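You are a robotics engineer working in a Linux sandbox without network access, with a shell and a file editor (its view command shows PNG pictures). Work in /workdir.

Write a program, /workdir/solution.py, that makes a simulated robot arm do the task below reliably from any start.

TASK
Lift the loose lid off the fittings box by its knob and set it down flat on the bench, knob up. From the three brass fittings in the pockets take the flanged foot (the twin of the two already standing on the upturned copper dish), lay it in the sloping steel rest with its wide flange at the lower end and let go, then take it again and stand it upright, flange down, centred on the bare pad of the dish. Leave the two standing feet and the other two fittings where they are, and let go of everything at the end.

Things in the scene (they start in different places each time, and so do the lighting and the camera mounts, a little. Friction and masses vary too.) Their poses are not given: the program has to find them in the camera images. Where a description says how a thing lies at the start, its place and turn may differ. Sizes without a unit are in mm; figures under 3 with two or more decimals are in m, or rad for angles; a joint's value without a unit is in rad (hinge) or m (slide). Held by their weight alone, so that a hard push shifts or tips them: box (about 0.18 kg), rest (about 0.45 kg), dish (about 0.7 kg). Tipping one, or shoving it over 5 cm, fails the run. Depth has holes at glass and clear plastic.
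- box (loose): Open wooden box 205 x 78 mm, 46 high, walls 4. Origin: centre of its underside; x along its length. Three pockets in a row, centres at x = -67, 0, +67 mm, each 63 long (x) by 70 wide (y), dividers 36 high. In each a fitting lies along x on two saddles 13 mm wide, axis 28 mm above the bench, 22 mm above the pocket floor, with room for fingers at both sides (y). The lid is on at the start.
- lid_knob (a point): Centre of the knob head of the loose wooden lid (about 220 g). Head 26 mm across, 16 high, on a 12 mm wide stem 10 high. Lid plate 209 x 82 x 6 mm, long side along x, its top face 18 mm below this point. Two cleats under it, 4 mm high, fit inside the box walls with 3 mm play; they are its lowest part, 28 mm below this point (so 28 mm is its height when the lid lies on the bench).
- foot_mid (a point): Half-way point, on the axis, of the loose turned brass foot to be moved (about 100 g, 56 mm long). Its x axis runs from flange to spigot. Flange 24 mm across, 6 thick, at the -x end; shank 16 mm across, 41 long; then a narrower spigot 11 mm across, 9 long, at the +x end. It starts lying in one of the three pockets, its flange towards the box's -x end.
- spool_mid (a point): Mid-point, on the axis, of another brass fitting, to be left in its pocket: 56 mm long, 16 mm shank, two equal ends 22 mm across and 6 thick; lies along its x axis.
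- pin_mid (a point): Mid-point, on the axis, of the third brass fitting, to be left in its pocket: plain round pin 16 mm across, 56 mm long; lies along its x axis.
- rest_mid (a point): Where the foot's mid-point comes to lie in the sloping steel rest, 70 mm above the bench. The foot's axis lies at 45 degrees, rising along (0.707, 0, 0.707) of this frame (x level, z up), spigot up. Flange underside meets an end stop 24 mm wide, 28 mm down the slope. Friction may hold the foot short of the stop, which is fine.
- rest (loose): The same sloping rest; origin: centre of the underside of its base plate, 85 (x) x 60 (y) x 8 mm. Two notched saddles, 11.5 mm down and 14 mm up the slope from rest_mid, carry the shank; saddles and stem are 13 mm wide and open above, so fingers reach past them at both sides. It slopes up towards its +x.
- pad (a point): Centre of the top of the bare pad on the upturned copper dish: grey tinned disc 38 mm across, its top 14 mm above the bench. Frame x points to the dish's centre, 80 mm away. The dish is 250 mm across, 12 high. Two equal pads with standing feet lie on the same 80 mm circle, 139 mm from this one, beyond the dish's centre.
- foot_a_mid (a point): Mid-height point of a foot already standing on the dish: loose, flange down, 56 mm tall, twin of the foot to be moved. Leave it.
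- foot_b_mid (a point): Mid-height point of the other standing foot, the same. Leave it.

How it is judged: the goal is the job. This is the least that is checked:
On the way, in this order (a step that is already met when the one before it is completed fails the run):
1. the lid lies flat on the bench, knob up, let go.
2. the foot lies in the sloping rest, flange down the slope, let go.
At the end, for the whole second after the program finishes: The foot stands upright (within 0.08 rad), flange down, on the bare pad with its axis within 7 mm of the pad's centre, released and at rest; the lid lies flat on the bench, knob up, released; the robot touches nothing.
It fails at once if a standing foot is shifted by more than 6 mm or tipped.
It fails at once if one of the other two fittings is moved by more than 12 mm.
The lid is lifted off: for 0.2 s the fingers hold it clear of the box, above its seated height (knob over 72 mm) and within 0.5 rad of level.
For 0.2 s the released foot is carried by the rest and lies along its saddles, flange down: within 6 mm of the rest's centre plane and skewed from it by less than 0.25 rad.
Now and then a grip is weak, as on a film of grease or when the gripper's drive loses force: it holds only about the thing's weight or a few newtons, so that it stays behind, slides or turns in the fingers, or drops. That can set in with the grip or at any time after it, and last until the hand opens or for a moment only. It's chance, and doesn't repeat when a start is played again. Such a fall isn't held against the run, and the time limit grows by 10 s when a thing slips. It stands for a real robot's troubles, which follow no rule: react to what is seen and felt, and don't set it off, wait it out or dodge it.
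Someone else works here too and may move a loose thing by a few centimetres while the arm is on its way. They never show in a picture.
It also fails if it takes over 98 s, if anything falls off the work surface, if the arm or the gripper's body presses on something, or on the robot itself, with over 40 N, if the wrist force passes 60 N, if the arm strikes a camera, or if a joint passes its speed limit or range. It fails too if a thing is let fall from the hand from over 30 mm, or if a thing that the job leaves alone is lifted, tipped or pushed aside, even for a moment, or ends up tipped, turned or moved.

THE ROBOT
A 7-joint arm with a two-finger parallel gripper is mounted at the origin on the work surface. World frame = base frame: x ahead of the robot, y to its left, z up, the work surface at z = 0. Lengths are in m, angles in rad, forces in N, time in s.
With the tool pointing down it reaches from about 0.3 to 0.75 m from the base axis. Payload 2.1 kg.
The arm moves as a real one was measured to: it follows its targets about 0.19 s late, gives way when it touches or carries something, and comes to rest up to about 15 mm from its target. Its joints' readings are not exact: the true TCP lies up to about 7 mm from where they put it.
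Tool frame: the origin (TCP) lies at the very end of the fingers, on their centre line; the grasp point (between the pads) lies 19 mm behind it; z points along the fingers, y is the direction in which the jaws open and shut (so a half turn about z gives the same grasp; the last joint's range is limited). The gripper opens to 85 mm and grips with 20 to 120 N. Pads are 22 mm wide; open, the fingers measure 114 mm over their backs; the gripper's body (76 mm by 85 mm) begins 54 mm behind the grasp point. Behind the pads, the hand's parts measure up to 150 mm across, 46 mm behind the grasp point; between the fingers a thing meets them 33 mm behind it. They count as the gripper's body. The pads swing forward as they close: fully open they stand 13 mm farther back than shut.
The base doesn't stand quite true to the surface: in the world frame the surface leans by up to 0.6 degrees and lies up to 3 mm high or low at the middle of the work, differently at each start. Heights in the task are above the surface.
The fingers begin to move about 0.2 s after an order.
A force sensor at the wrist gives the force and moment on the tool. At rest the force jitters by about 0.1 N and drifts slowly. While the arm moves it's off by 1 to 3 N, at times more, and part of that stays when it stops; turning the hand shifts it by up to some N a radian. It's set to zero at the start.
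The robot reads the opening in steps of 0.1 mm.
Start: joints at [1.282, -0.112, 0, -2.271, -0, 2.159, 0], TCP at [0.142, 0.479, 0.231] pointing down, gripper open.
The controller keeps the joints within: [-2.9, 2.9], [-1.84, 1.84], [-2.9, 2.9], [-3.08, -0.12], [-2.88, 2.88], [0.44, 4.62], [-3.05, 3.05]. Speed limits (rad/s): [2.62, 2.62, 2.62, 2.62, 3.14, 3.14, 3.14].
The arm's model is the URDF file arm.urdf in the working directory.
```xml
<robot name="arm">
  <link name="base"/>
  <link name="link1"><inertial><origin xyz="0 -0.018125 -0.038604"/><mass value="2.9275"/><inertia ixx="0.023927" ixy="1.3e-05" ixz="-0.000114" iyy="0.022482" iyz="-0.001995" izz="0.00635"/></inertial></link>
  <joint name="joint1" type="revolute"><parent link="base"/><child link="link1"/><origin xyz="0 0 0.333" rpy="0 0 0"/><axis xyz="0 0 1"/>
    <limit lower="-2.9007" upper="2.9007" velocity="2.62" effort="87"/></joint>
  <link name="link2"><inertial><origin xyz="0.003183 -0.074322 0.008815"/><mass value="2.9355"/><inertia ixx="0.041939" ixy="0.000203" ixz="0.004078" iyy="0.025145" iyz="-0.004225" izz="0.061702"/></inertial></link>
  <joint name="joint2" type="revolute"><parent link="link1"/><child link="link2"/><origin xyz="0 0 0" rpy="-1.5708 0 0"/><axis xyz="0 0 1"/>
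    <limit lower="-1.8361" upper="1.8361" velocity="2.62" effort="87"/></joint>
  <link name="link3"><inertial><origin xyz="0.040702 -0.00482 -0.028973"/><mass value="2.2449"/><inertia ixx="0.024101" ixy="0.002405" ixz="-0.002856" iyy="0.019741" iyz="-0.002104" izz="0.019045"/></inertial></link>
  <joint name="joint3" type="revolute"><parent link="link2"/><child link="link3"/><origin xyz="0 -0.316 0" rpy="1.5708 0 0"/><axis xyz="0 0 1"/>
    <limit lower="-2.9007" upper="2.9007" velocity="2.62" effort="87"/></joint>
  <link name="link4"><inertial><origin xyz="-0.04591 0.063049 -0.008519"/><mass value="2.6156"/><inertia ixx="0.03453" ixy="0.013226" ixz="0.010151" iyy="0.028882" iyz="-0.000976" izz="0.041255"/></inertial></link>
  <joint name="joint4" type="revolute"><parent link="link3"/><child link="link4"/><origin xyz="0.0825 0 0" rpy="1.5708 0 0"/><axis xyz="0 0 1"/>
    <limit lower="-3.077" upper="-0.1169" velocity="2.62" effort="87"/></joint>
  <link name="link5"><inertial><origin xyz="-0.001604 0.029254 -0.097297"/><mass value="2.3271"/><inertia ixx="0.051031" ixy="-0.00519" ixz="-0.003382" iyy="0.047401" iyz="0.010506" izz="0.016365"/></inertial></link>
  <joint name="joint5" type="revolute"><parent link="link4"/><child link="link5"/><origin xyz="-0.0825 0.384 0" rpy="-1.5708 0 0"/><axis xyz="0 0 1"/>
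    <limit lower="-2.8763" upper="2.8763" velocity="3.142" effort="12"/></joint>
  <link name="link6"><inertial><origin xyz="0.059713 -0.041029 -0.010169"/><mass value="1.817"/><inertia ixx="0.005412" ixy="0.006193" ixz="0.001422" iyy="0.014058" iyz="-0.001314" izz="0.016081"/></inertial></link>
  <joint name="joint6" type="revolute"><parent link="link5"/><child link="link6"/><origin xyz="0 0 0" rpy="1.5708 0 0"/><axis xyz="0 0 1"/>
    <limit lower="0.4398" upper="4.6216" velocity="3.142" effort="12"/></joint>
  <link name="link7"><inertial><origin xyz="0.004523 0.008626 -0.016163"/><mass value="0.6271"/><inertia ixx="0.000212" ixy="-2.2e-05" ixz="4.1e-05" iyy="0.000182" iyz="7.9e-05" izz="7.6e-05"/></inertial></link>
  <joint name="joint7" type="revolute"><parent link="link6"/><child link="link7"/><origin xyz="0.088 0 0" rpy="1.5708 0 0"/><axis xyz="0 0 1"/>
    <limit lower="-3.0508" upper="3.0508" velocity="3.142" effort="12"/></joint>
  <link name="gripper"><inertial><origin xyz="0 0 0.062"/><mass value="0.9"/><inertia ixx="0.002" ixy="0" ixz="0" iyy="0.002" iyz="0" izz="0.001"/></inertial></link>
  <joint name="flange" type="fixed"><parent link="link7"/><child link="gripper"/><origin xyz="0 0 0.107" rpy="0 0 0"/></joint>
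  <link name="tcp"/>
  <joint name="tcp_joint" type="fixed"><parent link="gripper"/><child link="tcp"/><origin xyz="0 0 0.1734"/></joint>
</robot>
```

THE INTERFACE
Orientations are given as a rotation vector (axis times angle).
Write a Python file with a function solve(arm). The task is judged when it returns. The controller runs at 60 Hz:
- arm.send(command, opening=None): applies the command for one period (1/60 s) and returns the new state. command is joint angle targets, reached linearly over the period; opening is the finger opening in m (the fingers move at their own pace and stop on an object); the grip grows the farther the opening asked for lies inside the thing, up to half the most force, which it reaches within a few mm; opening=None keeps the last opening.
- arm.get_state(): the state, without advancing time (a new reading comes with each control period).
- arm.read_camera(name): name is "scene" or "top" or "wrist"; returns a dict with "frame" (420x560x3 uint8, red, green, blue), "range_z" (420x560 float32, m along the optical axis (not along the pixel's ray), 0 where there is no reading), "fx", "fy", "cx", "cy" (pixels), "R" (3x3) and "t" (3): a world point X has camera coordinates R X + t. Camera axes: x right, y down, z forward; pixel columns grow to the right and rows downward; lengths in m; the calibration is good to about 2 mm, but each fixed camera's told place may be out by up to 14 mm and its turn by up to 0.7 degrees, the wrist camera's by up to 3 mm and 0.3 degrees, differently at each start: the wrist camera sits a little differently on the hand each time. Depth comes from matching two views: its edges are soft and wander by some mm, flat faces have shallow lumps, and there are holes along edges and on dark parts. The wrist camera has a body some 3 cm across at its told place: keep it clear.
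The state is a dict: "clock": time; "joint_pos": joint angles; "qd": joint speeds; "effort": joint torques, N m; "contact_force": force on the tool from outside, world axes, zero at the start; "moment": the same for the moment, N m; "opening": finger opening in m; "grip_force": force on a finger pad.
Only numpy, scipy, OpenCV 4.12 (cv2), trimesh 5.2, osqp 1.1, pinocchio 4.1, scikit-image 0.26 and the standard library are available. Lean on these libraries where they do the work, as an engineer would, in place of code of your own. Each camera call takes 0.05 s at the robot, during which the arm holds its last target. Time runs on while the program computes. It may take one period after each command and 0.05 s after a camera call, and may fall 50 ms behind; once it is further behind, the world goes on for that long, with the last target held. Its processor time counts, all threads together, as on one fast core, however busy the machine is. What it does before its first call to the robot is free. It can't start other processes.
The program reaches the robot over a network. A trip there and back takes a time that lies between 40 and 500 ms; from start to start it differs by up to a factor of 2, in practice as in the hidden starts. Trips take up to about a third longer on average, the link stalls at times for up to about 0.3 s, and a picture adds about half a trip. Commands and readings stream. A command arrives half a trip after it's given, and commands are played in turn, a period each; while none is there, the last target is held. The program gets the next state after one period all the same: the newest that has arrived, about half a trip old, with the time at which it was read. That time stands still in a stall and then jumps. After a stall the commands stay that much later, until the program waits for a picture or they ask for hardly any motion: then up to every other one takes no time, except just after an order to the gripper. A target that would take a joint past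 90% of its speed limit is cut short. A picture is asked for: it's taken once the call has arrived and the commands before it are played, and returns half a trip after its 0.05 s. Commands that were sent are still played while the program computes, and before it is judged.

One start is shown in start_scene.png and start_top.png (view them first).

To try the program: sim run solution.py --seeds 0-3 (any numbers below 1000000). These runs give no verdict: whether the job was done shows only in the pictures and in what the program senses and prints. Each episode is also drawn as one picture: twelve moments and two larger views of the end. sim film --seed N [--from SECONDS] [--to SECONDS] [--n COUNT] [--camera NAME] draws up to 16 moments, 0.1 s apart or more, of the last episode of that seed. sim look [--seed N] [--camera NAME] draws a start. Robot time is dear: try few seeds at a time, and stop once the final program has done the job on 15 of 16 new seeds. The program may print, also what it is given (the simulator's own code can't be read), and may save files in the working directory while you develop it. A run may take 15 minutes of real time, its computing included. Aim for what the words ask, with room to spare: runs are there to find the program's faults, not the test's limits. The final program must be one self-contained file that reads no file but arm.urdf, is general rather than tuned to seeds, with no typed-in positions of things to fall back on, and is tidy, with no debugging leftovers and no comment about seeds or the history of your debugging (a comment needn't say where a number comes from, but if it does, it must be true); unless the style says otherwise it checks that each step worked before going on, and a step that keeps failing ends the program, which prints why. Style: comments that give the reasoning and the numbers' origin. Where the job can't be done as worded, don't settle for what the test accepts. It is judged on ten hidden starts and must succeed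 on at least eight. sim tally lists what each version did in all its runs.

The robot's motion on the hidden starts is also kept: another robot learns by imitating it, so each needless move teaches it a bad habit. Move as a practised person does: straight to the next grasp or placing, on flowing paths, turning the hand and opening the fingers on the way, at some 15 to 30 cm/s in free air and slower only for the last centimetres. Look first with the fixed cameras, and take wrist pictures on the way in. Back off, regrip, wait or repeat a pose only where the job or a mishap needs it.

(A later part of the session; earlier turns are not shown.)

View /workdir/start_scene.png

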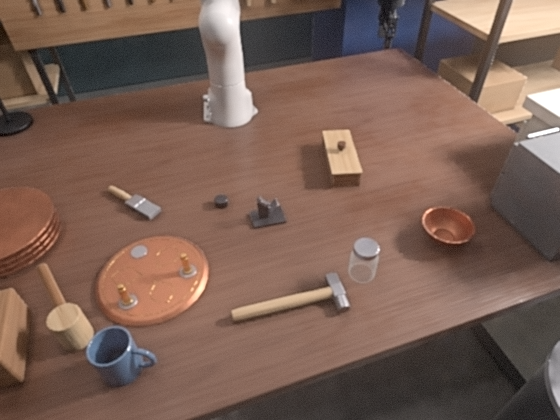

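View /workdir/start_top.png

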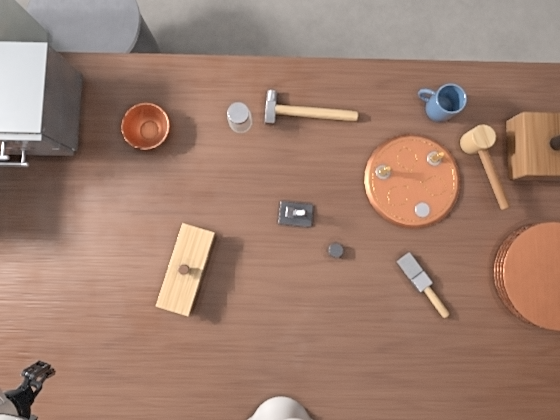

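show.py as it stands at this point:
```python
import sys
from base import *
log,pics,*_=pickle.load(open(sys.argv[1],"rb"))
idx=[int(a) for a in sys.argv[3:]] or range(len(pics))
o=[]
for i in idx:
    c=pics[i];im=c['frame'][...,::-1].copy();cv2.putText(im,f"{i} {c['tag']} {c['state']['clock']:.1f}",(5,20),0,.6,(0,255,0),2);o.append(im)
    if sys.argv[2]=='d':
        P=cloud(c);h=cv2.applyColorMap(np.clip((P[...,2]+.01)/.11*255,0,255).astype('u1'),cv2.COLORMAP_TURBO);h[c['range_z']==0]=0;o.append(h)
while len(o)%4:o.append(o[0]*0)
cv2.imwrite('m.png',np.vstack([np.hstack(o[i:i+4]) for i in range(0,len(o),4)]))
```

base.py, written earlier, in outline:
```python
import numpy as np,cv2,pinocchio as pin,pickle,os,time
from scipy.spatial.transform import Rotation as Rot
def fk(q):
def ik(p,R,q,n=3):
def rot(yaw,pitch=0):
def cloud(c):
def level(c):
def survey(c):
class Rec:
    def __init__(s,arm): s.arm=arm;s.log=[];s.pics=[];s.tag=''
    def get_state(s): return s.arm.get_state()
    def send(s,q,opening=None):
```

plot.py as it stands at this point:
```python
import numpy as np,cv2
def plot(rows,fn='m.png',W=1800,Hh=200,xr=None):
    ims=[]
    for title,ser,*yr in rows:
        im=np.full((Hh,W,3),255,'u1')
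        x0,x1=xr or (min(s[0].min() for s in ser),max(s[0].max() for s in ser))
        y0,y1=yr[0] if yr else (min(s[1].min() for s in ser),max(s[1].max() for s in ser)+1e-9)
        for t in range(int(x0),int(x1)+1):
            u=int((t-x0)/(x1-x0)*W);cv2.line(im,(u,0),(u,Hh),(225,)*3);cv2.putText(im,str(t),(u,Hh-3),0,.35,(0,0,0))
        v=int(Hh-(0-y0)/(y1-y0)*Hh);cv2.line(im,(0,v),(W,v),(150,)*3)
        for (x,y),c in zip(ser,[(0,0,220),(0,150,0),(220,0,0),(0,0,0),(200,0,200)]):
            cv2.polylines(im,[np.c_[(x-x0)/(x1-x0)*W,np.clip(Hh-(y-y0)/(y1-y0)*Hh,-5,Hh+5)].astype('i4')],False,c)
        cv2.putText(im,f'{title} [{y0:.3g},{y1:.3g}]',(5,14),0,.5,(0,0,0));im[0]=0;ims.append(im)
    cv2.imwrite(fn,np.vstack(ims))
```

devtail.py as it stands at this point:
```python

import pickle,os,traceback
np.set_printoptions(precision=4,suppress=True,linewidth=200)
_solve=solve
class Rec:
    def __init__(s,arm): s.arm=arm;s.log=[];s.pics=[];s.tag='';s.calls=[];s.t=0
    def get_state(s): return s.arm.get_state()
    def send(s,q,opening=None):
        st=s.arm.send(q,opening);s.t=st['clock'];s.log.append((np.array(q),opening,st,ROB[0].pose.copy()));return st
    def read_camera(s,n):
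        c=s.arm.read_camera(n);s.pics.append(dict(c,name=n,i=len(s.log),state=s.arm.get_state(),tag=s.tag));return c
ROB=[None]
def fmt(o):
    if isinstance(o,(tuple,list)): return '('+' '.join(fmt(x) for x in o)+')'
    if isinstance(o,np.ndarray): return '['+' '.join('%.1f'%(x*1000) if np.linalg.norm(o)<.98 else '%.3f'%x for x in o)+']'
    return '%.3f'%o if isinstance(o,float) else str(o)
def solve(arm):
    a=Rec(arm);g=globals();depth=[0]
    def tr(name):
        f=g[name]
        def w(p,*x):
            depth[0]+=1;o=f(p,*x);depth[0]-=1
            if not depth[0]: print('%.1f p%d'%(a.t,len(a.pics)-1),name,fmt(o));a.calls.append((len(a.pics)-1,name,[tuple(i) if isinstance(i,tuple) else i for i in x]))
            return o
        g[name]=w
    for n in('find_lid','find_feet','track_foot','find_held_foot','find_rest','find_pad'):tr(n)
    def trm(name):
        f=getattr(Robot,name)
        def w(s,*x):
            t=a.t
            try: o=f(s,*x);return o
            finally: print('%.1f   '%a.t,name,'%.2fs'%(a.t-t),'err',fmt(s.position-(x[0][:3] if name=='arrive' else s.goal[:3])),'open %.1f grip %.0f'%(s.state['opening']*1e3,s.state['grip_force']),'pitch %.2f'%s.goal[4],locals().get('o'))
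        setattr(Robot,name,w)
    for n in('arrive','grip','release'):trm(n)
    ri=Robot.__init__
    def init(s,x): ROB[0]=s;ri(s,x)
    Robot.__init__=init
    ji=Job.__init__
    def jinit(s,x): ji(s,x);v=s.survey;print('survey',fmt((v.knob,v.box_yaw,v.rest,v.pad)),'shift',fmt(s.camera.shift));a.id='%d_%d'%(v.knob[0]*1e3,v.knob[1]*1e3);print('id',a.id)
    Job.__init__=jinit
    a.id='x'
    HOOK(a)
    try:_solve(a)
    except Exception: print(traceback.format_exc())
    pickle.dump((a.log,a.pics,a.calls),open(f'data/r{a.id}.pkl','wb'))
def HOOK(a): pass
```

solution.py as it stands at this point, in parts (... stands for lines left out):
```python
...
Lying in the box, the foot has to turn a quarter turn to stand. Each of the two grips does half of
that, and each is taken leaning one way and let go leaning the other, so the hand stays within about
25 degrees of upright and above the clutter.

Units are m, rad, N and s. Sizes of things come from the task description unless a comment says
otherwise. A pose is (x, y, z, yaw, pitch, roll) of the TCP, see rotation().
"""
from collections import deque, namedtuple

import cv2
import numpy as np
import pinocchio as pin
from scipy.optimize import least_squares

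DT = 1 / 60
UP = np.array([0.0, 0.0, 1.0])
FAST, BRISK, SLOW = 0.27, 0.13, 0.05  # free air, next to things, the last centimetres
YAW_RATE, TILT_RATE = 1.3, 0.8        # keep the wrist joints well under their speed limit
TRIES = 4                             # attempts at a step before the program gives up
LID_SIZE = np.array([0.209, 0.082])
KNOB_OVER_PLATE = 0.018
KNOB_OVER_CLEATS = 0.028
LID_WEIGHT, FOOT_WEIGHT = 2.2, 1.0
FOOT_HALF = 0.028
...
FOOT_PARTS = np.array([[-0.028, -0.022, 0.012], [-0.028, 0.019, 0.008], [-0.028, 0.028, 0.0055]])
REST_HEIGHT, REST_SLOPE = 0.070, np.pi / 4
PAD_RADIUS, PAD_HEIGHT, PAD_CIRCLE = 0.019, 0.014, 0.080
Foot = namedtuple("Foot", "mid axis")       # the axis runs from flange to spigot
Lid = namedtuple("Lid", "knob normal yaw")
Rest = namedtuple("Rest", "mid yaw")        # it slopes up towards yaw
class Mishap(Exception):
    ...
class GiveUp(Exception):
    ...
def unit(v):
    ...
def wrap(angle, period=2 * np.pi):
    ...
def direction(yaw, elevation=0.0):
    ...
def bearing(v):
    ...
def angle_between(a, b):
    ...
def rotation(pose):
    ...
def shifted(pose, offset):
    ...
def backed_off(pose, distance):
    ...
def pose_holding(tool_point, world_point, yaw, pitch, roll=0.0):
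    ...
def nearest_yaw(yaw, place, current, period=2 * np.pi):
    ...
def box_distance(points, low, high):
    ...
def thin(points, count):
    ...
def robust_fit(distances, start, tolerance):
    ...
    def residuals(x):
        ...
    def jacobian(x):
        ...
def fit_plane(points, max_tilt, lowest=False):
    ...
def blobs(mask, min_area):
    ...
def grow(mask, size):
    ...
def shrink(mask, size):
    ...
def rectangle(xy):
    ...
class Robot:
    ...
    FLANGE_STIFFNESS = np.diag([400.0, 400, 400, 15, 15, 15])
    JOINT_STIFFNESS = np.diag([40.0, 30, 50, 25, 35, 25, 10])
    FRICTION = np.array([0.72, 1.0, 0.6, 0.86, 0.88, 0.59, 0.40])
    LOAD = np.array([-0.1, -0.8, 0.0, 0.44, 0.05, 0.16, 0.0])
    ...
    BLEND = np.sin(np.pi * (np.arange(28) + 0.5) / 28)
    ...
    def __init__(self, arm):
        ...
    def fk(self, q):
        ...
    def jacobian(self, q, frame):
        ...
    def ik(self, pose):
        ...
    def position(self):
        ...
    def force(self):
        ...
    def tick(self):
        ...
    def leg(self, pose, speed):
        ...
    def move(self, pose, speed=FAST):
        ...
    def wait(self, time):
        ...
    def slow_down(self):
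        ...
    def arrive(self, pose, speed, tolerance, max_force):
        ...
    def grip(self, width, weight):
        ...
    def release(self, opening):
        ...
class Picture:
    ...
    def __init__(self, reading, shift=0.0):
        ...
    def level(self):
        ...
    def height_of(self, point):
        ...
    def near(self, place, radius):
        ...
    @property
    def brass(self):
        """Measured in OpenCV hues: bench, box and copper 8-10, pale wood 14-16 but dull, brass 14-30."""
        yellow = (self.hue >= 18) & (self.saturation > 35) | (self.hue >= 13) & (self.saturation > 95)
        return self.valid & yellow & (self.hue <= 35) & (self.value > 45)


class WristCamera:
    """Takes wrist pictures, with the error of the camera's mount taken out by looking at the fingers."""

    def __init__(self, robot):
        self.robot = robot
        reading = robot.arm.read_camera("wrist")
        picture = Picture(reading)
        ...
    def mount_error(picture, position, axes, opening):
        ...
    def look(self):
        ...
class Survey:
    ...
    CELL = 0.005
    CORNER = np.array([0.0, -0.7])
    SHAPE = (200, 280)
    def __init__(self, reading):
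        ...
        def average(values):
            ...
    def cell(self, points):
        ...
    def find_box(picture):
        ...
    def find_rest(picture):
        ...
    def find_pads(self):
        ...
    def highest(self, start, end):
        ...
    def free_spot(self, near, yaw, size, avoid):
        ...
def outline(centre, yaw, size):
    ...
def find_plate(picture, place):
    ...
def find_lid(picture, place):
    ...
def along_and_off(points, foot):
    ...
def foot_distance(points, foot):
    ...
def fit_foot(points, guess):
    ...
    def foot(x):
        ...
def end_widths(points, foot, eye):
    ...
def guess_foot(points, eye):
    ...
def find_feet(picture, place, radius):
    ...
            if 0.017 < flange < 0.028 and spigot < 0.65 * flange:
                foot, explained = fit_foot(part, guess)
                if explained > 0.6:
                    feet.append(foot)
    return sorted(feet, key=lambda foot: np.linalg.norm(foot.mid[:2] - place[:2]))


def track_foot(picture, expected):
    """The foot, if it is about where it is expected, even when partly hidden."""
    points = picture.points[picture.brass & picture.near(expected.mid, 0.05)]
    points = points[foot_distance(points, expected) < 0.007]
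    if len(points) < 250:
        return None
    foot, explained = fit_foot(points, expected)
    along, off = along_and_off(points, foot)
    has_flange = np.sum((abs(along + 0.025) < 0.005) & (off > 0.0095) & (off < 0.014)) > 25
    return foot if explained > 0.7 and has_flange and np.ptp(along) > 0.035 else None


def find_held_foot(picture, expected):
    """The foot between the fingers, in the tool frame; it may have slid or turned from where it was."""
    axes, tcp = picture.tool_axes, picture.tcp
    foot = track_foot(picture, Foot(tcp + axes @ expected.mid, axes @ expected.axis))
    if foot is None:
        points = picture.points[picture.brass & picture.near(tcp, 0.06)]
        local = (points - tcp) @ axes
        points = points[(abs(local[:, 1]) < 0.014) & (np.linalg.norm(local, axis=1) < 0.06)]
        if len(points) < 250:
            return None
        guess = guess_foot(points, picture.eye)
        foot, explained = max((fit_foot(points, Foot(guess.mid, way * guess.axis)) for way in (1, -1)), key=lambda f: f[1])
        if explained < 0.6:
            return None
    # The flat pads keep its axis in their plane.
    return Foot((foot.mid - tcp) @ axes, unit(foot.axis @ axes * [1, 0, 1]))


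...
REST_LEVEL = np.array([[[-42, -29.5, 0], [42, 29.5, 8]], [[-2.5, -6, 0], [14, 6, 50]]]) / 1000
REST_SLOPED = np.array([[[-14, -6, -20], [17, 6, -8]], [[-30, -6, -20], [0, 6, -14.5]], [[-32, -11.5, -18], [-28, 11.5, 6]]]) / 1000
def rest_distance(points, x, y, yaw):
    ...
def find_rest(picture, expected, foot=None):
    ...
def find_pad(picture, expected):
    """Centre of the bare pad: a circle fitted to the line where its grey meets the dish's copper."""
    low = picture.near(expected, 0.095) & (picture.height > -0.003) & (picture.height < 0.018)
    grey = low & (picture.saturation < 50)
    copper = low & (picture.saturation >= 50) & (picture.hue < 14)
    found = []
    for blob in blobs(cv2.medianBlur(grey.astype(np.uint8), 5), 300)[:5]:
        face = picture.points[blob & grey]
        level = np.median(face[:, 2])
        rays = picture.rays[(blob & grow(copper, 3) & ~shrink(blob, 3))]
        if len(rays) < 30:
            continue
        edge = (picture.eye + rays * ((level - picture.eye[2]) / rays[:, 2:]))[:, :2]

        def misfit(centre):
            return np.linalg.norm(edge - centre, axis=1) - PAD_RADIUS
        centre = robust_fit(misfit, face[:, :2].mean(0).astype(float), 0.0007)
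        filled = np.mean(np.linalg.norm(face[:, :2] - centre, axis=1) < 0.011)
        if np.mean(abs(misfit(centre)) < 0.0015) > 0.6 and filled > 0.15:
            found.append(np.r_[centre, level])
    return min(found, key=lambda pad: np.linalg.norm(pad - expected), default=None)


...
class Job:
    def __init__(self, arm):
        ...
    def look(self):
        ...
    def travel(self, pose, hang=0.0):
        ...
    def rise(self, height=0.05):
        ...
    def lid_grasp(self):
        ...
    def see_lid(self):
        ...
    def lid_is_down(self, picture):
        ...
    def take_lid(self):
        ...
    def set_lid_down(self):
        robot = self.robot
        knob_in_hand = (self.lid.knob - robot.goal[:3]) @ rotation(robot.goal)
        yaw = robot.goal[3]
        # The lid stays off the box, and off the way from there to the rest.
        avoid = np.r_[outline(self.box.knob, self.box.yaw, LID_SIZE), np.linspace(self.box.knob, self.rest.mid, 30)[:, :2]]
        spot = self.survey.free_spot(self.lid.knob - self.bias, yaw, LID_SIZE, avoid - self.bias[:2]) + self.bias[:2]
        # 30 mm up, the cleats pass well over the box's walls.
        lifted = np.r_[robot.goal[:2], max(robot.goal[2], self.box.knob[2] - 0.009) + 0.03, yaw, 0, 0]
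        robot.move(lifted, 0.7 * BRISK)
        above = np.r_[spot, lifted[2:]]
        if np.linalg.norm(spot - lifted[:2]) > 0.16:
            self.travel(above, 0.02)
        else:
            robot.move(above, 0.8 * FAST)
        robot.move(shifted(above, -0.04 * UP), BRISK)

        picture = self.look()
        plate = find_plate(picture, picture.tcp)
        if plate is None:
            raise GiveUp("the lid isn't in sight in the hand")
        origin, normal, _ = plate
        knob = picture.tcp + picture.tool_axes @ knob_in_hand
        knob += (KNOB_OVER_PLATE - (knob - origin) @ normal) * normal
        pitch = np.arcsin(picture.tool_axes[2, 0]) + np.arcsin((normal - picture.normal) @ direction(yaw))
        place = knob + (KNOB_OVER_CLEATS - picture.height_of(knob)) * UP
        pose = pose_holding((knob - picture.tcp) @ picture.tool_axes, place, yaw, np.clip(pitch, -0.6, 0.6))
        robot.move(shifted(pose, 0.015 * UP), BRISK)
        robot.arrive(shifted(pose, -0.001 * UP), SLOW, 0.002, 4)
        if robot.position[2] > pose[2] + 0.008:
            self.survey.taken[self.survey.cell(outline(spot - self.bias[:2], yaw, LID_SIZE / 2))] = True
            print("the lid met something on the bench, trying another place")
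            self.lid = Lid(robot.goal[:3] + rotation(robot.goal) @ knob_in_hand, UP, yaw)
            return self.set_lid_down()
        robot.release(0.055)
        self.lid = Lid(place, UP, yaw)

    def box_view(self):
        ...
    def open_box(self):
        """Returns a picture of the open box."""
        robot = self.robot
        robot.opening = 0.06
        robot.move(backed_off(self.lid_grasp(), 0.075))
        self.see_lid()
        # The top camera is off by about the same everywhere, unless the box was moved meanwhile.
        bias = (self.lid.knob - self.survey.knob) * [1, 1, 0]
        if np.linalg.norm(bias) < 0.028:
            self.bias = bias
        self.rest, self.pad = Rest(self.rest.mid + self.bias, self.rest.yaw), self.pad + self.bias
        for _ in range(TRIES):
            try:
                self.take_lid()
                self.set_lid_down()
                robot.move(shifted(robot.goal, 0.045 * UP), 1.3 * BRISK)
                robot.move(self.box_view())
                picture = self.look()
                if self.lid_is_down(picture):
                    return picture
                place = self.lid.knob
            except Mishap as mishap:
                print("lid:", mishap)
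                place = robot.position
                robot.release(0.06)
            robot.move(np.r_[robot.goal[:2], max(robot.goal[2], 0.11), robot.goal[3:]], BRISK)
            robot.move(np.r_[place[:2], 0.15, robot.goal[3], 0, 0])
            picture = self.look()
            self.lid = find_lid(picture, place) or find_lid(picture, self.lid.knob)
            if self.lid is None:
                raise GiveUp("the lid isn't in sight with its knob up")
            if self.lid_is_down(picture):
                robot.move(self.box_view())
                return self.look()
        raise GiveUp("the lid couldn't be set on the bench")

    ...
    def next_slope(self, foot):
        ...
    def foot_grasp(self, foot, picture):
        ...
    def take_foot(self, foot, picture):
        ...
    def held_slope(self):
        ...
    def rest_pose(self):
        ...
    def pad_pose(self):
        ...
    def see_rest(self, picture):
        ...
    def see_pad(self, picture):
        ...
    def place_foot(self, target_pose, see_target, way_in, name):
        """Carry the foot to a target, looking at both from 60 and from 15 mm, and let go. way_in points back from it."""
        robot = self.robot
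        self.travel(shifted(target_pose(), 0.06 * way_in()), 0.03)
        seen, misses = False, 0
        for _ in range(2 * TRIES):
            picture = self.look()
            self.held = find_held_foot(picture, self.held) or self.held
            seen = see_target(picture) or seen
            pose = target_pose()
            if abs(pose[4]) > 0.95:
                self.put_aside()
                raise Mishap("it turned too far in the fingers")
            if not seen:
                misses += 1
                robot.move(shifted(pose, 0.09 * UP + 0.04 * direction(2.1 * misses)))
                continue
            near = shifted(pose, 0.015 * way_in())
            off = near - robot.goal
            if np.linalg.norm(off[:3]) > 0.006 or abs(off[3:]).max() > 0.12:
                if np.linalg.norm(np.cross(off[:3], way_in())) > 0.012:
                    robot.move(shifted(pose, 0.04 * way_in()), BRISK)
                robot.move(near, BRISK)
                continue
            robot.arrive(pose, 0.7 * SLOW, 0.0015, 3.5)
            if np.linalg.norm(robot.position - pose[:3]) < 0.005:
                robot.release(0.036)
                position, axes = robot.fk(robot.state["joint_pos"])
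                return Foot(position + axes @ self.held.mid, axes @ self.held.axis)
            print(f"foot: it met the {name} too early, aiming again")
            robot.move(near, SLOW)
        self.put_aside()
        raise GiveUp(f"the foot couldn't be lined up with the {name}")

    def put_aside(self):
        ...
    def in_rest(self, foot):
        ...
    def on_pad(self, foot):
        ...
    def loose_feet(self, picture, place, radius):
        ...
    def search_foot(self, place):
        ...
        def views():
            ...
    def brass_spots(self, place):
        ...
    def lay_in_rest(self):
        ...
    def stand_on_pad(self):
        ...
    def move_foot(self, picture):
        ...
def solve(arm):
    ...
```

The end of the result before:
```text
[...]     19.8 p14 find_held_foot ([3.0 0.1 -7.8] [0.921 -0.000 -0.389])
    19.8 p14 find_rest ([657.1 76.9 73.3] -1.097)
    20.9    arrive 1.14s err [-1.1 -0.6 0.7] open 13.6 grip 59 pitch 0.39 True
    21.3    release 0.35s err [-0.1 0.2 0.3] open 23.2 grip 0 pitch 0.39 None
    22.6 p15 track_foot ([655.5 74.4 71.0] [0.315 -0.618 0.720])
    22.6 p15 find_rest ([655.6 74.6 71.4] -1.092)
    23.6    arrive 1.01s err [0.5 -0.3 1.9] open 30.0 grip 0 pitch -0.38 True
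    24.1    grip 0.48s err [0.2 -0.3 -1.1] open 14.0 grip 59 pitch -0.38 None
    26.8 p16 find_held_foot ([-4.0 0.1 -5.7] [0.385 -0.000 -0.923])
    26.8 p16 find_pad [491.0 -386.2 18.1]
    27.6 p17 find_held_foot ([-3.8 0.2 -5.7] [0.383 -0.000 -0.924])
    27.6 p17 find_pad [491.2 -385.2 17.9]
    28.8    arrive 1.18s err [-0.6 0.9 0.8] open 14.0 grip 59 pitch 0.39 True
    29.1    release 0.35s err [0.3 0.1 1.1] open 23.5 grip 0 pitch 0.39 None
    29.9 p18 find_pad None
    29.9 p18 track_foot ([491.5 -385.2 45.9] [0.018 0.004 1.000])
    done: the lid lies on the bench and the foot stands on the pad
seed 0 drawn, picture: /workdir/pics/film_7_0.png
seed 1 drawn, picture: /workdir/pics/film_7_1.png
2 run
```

```bash
cd /workdir; python3 show.py data/r565_281.pkl c 2 3 4 5 6 7 10 11 12 13 14 15 16 17 18
```

View /workdir/m.png

View /workdir/pics/film_7_0.png

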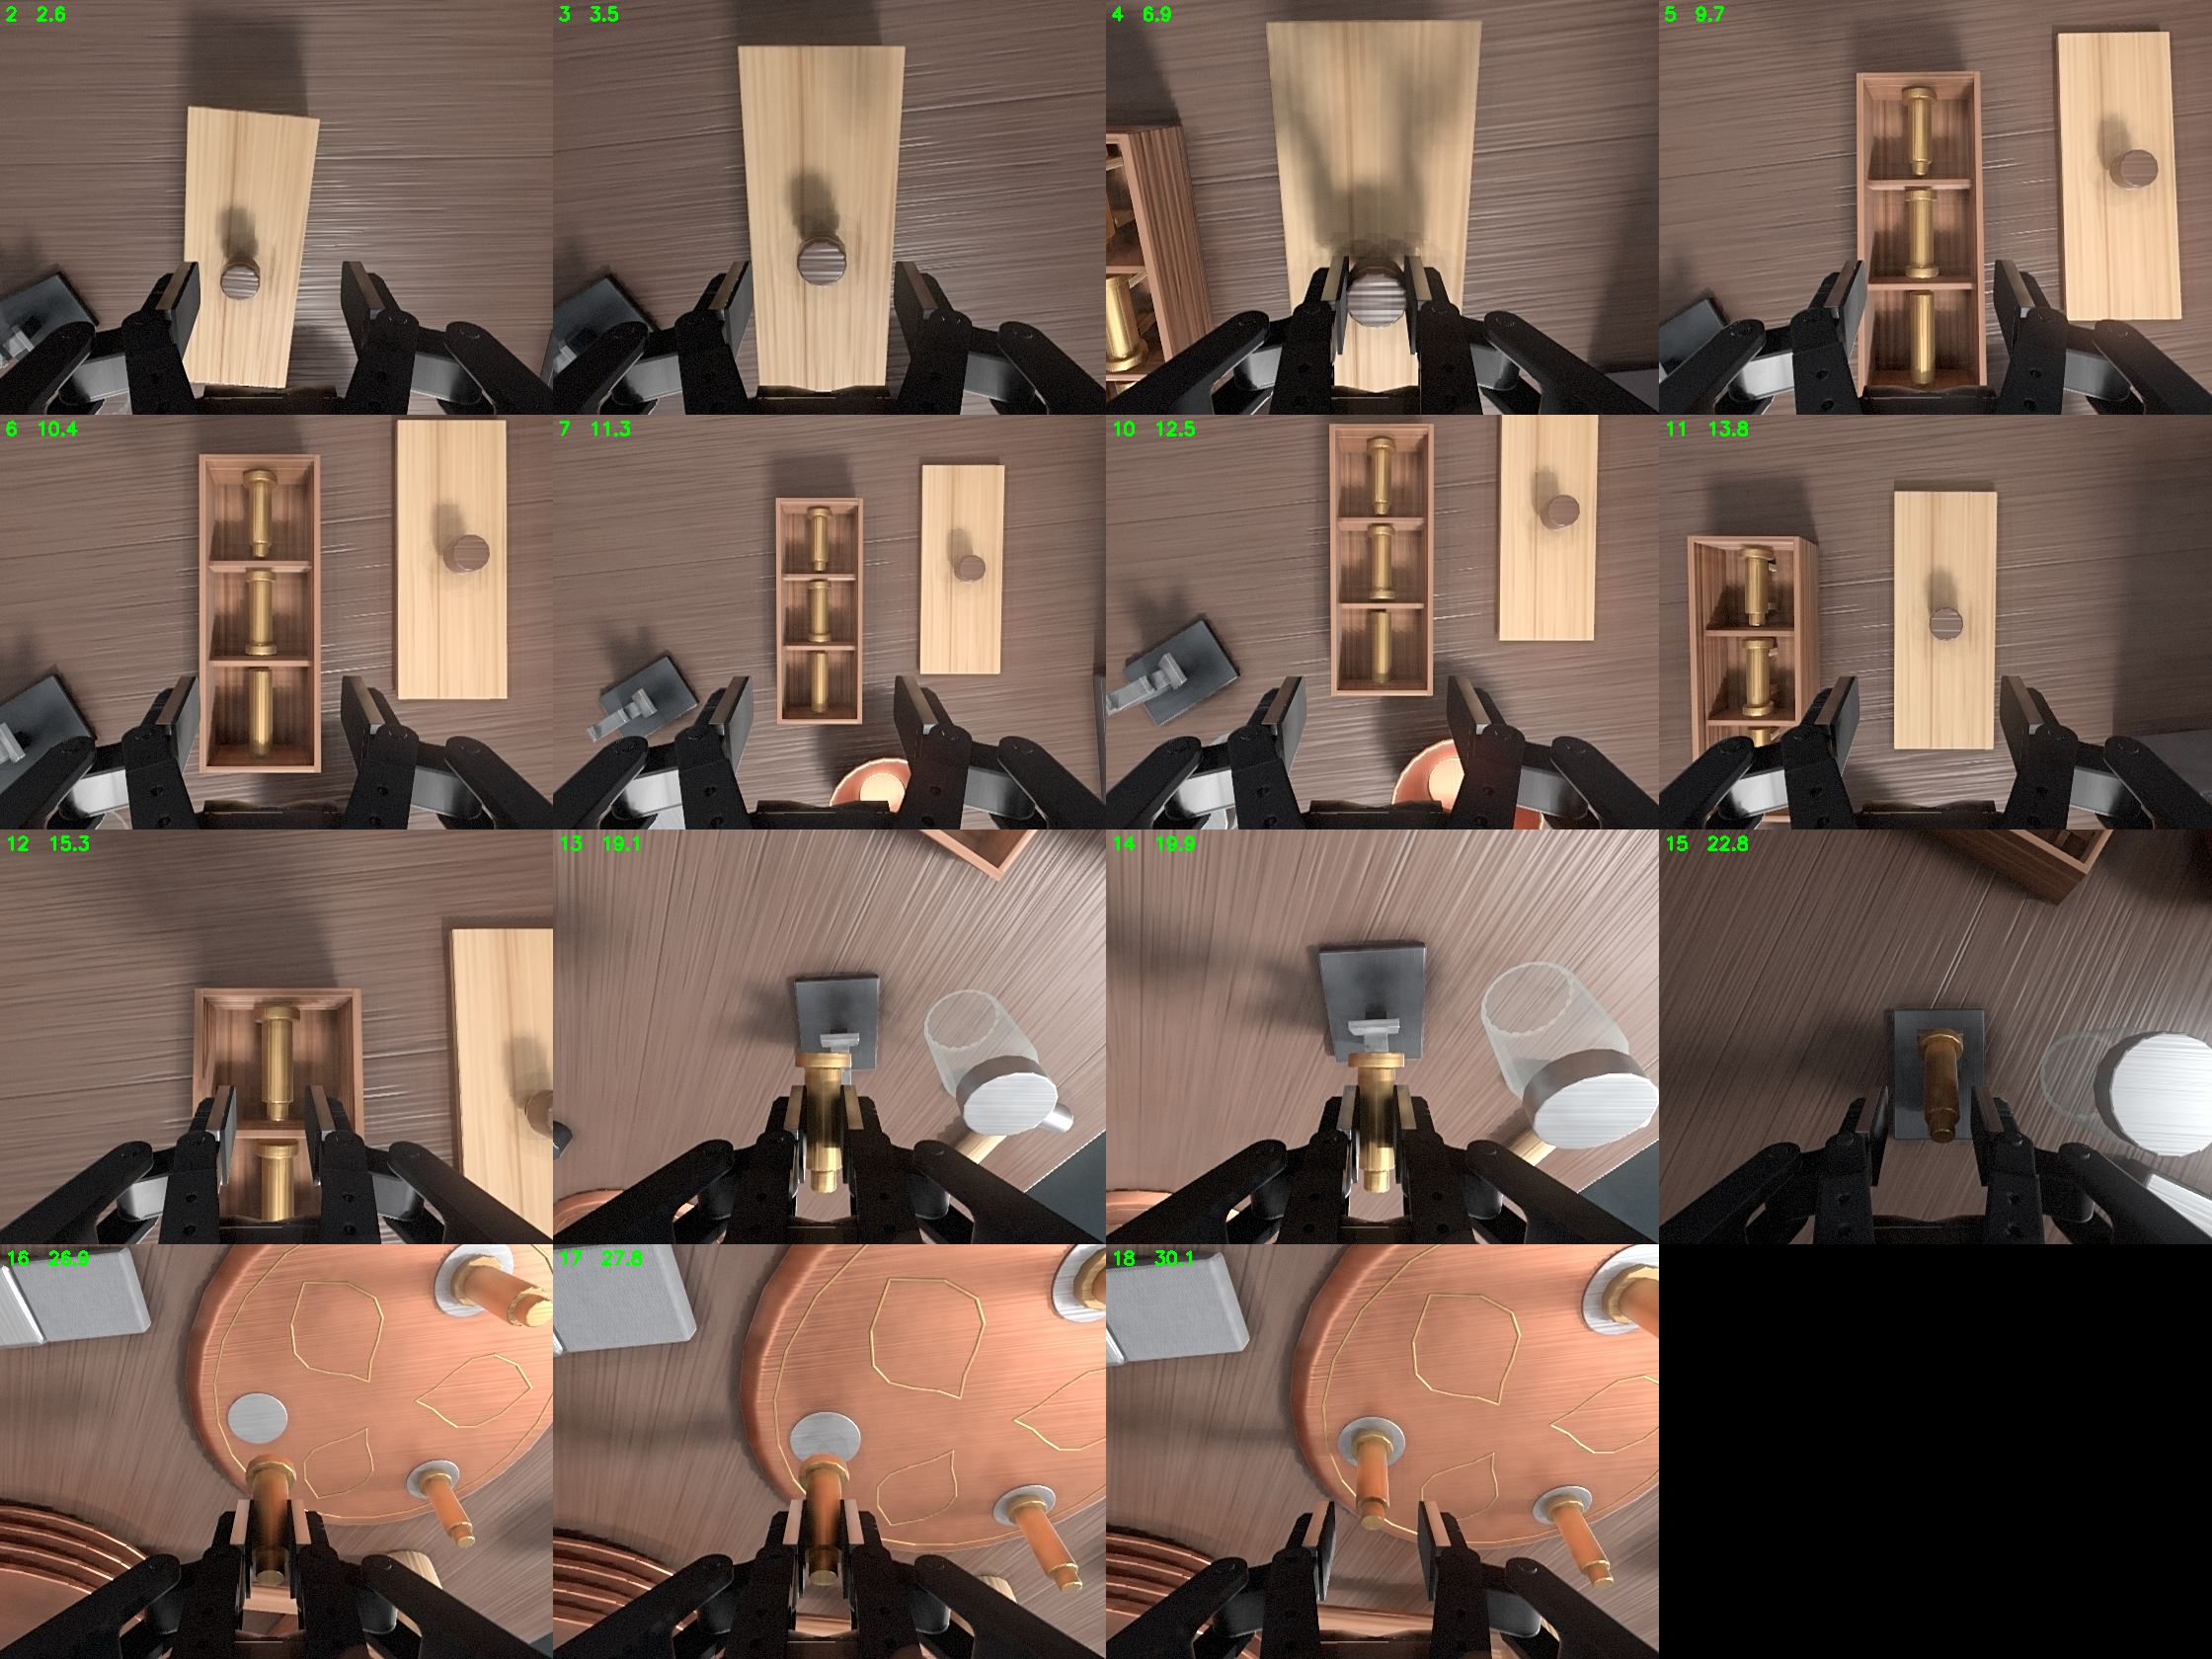

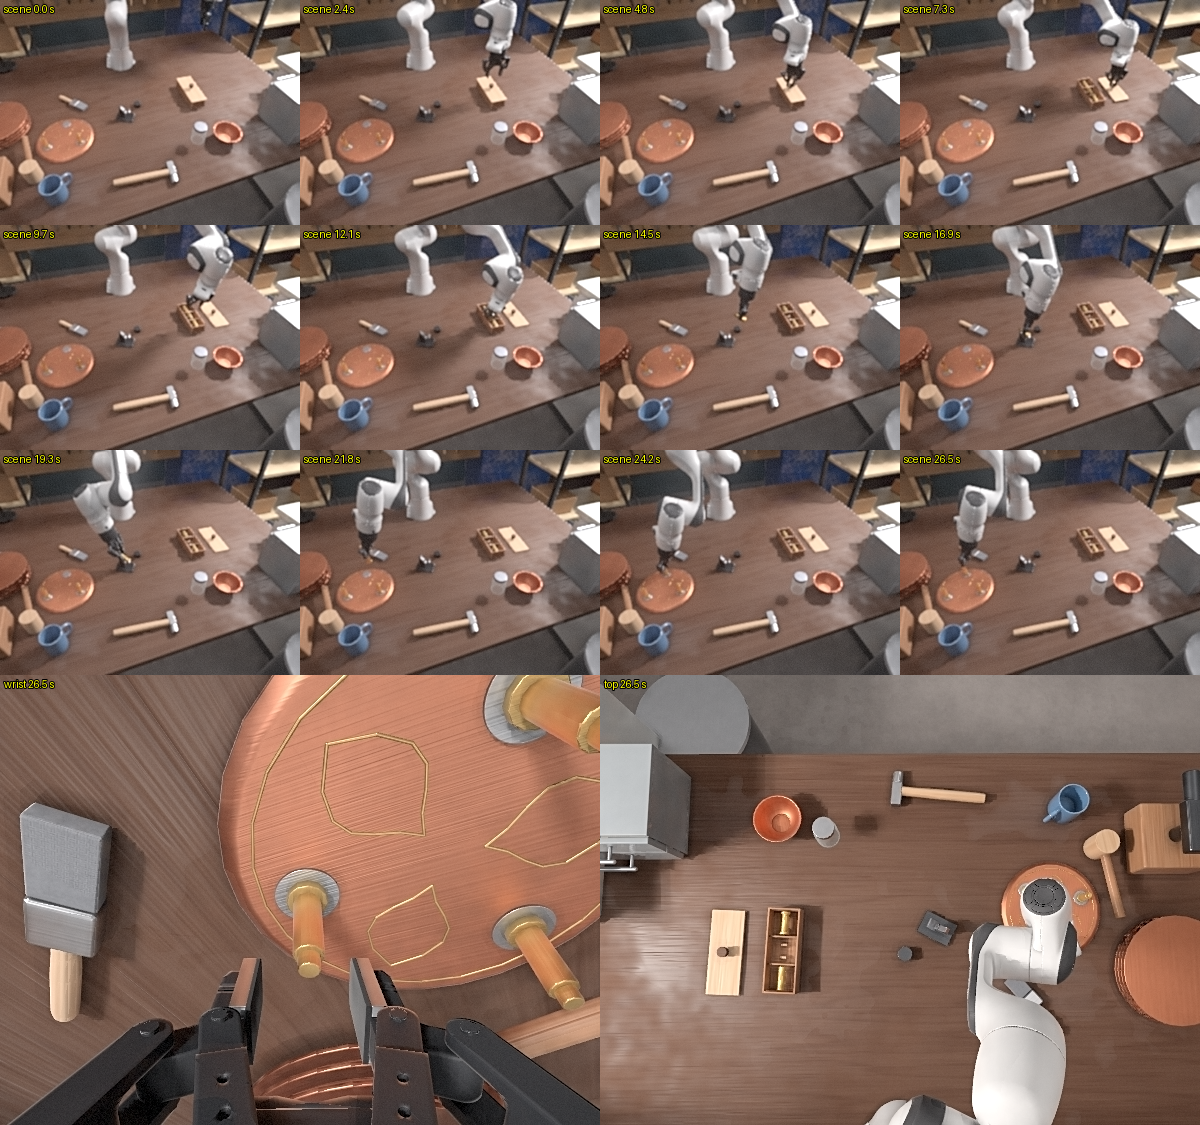

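```bash
cd /workdir; python3 - <<'E'
s=open('solution.py').read()
a=s.index("    @property\n    def brass");b=s.index("class WristCamera")
s=s[:a]+'''    @cached_property
    def brass(self):
        """Yellow things that stand out from what is behind them, unlike pale wood or brass glints on wood.

        Measured in OpenCV hues: bench, box and copper 8-10, pale wood 14-16 but dull, brass 14-30.
        Brass that mirrors the dish is as red as copper, but more saturated.
        """
        hue, saturation = self.hue, self.saturation
        yellow = (hue >= 18) & (saturation > 35) | (hue >= 13) & (saturation > 90) | (hue >= 8) & (saturation > 140)
        behind = cv2.morphologyEx(self.depth, cv2.MORPH_CLOSE, np.ones((91, 91), np.uint8))
        return (self.depth > 0) & yellow & (hue <= 35) & (self.value > 30) & (behind - self.depth > 0.005)


'''+s[b:]
s=s.replace("from collections import deque, namedtuple\n","from collections import deque, namedtuple\nfrom functools import cached_property\n")
s=s.replace('''        filled = np.mean(np.linalg.norm(face[:, :2] - centre, axis=1) < 0.011)
        if np.mean(abs(misfit(centre)) < 0.0015) > 0.6 and filled > 0.15:
''','''        # The other pads are 139 mm away, so within half of that it can only be the bare one.
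        if np.mean(abs(misfit(centre)) < 0.0015) > 0.6 and np.linalg.norm(centre - expected[:2]) < 0.069:
''')
s=s.replace('''        # The top camera is off by about the same everywhere, unless the box was moved meanwhile.
        bias = (self.lid.knob - self.survey.knob) * [1, 1, 0]
        if np.linalg.norm(bias) < 0.028:
            self.bias = bias
''','''        # The top camera is off by about the same everywhere; over 30 mm it is the box that was moved.
        bias = (self.lid.knob - self.survey.knob) * [1, 1, 0]
        self.bias = bias * min(1, 0.03 / np.linalg.norm(bias))
''')
s=s.replace("robot.arrive(shifted(pose, -0.001 * UP), SLOW, 0.002, 4)","robot.arrive(pose, 0.8 * SLOW, 0.0025, 4)")
open('solution.py','w').write(s)
E
cat > replay.py <<'E'
from base import *
import solution as S,glob,sys
exec(open('devtail.py').read().split('ROB=[None]\n')[1].split('def solve')[0])
class Fake:
    def __init__(s,st,c): s.st=st;s.c=c
    def get_state(s): return s.st
    def read_camera(s,n): return s.c[n]
def load(fn):
    log,pics,calls=pickle.load(open(fn,'rb'))
    f=Fake(pics[1]['state'],{'wrist':pics[1]});r=S.Robot(f);cam=S.WristCamera(r)
    def P(i):
        f.c['wrist']=pics[i];r.state=pics[i]['state'];return cam.look()
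    return log,pics,calls,P
def args(name,x):
    T={'track_foot':[S.Foot],'find_held_foot':[S.Foot],'find_rest':[S.Rest,S.Foot]}.get(name)
    return [t(*a) for t,a in zip(T,x)] if T else x
if __name__=='__main__':
    log,pics,calls,P=load(sys.argv[1]);o=[]
    for i,name,x in calls:
        t=time.time();p=P(i);r=getattr(S,name)(p,*args(name,x));print(i,name,fmt(r),'%.0fms'%((time.time()-t)*1e3))
    for i in map(int,sys.argv[2:]):
        p=P(i);im=p.rgb[...,::-1].copy();im[p.brass]=im[p.brass]//2+np.array([127,127,0],'u1');im[~p.valid]//=3;o.append(im)
    if o:
        while len(o)%4:o.append(o[0]*0)
        cv2.imwrite('m.png',np.vstack([np.hstack(o[i:i+4]) for i in range(0,len(o),4)]))
E
python3 replay.py data/r565_281.pkl 5 6 12 13 15 16 17 18
cat > speed.py <<'E'
from base import *;from plot import plot;import sys
rows=[]
for fn in sys.argv[1:]:
    log,pics,calls=pickle.load(open(fn,'rb'))
    g=lambda k:np.array([l[2][k] for l in log]);t=g('clock');Q=g('joint_pos');V=g('qd')
    W=np.array([pin.computeFrameJacobian(M,D,q,F,pin.LOCAL_WORLD_ALIGNED)@v for q,v in zip(Q,V)]);X=np.array([fk(q)[0] for q in Q])
    rows+=[(fn+' speed, ang/4, z',[(t,np.linalg.norm(W[:,:3],axis=1)),(t,np.linalg.norm(W[:,3:],axis=1)/4),(t,X[:,2])],(0,.4)),('Fz grip/10 open',[(t,g('contact_force')[:,2]),(t,g('grip_force')/10),(t,g('opening')*100)],(-8,10))]
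plot(rows,'m2.png',Hh=260)
E
python3 speed.py data/r442_286.pkl
```

View /workdir/m.png

View /workdir/m2.png

```text
2 find_lid ([583.2 262.8 73.5] [-0.007 0.010 1.000] 3.060) 23ms
3 find_lid ([582.4 262.1 73.2] [-0.006 0.010 1.000] 3.064) 22ms
5 find_lid ([555.3 404.3 28.6] [-0.008 0.007 1.000] 3.055) 18ms
5 find_feet (([516.3 264.8 28.8] [0.996 -0.092 0.009])) 23ms
6 find_feet (([516.7 263.8 28.6] [0.998 -0.069 0.005])) 21ms
7 find_feet () 23ms
10 find_feet (([516.4 262.1 27.9] [0.997 -0.083 0.009])) 22ms
11 find_feet () 17ms
12 track_foot ([517.6 267.3 29.7] [0.997 -0.079 0.004]) 15ms
13 find_held_foot ([2.8 0.1 -7.6] [0.922 -0.000 -0.388]) 14ms
13 find_rest ([657.4 76.5 73.3] -1.104) 29ms
14 find_held_foot ([3.0 0.1 -7.8] [0.922 -0.000 -0.387]) 18ms
14 find_rest ([657.1 76.9 73.3] -1.097) 28ms
15 track_foot ([655.4 74.4 71.1] [0.319 -0.616 0.720]) 19ms
15 find_rest ([655.6 74.6 71.4] -1.092) 25ms
16 find_held_foot ([-3.9 0.1 -5.7] [0.378 -0.000 -0.926]) 13ms
16 find_pad [491.0 -386.2 18.1] 17ms
17 find_held_foot ([-3.9 0.2 -5.7] [0.378 -0.000 -0.926]) 18ms
17 find_pad [491.1 -385.2 17.9] 21ms
18 find_pad [491.6 -385.6 17.9] 20ms
18 track_foot ([491.6 -384.8 46.0] [0.025 0.020 0.999]) 18ms
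```

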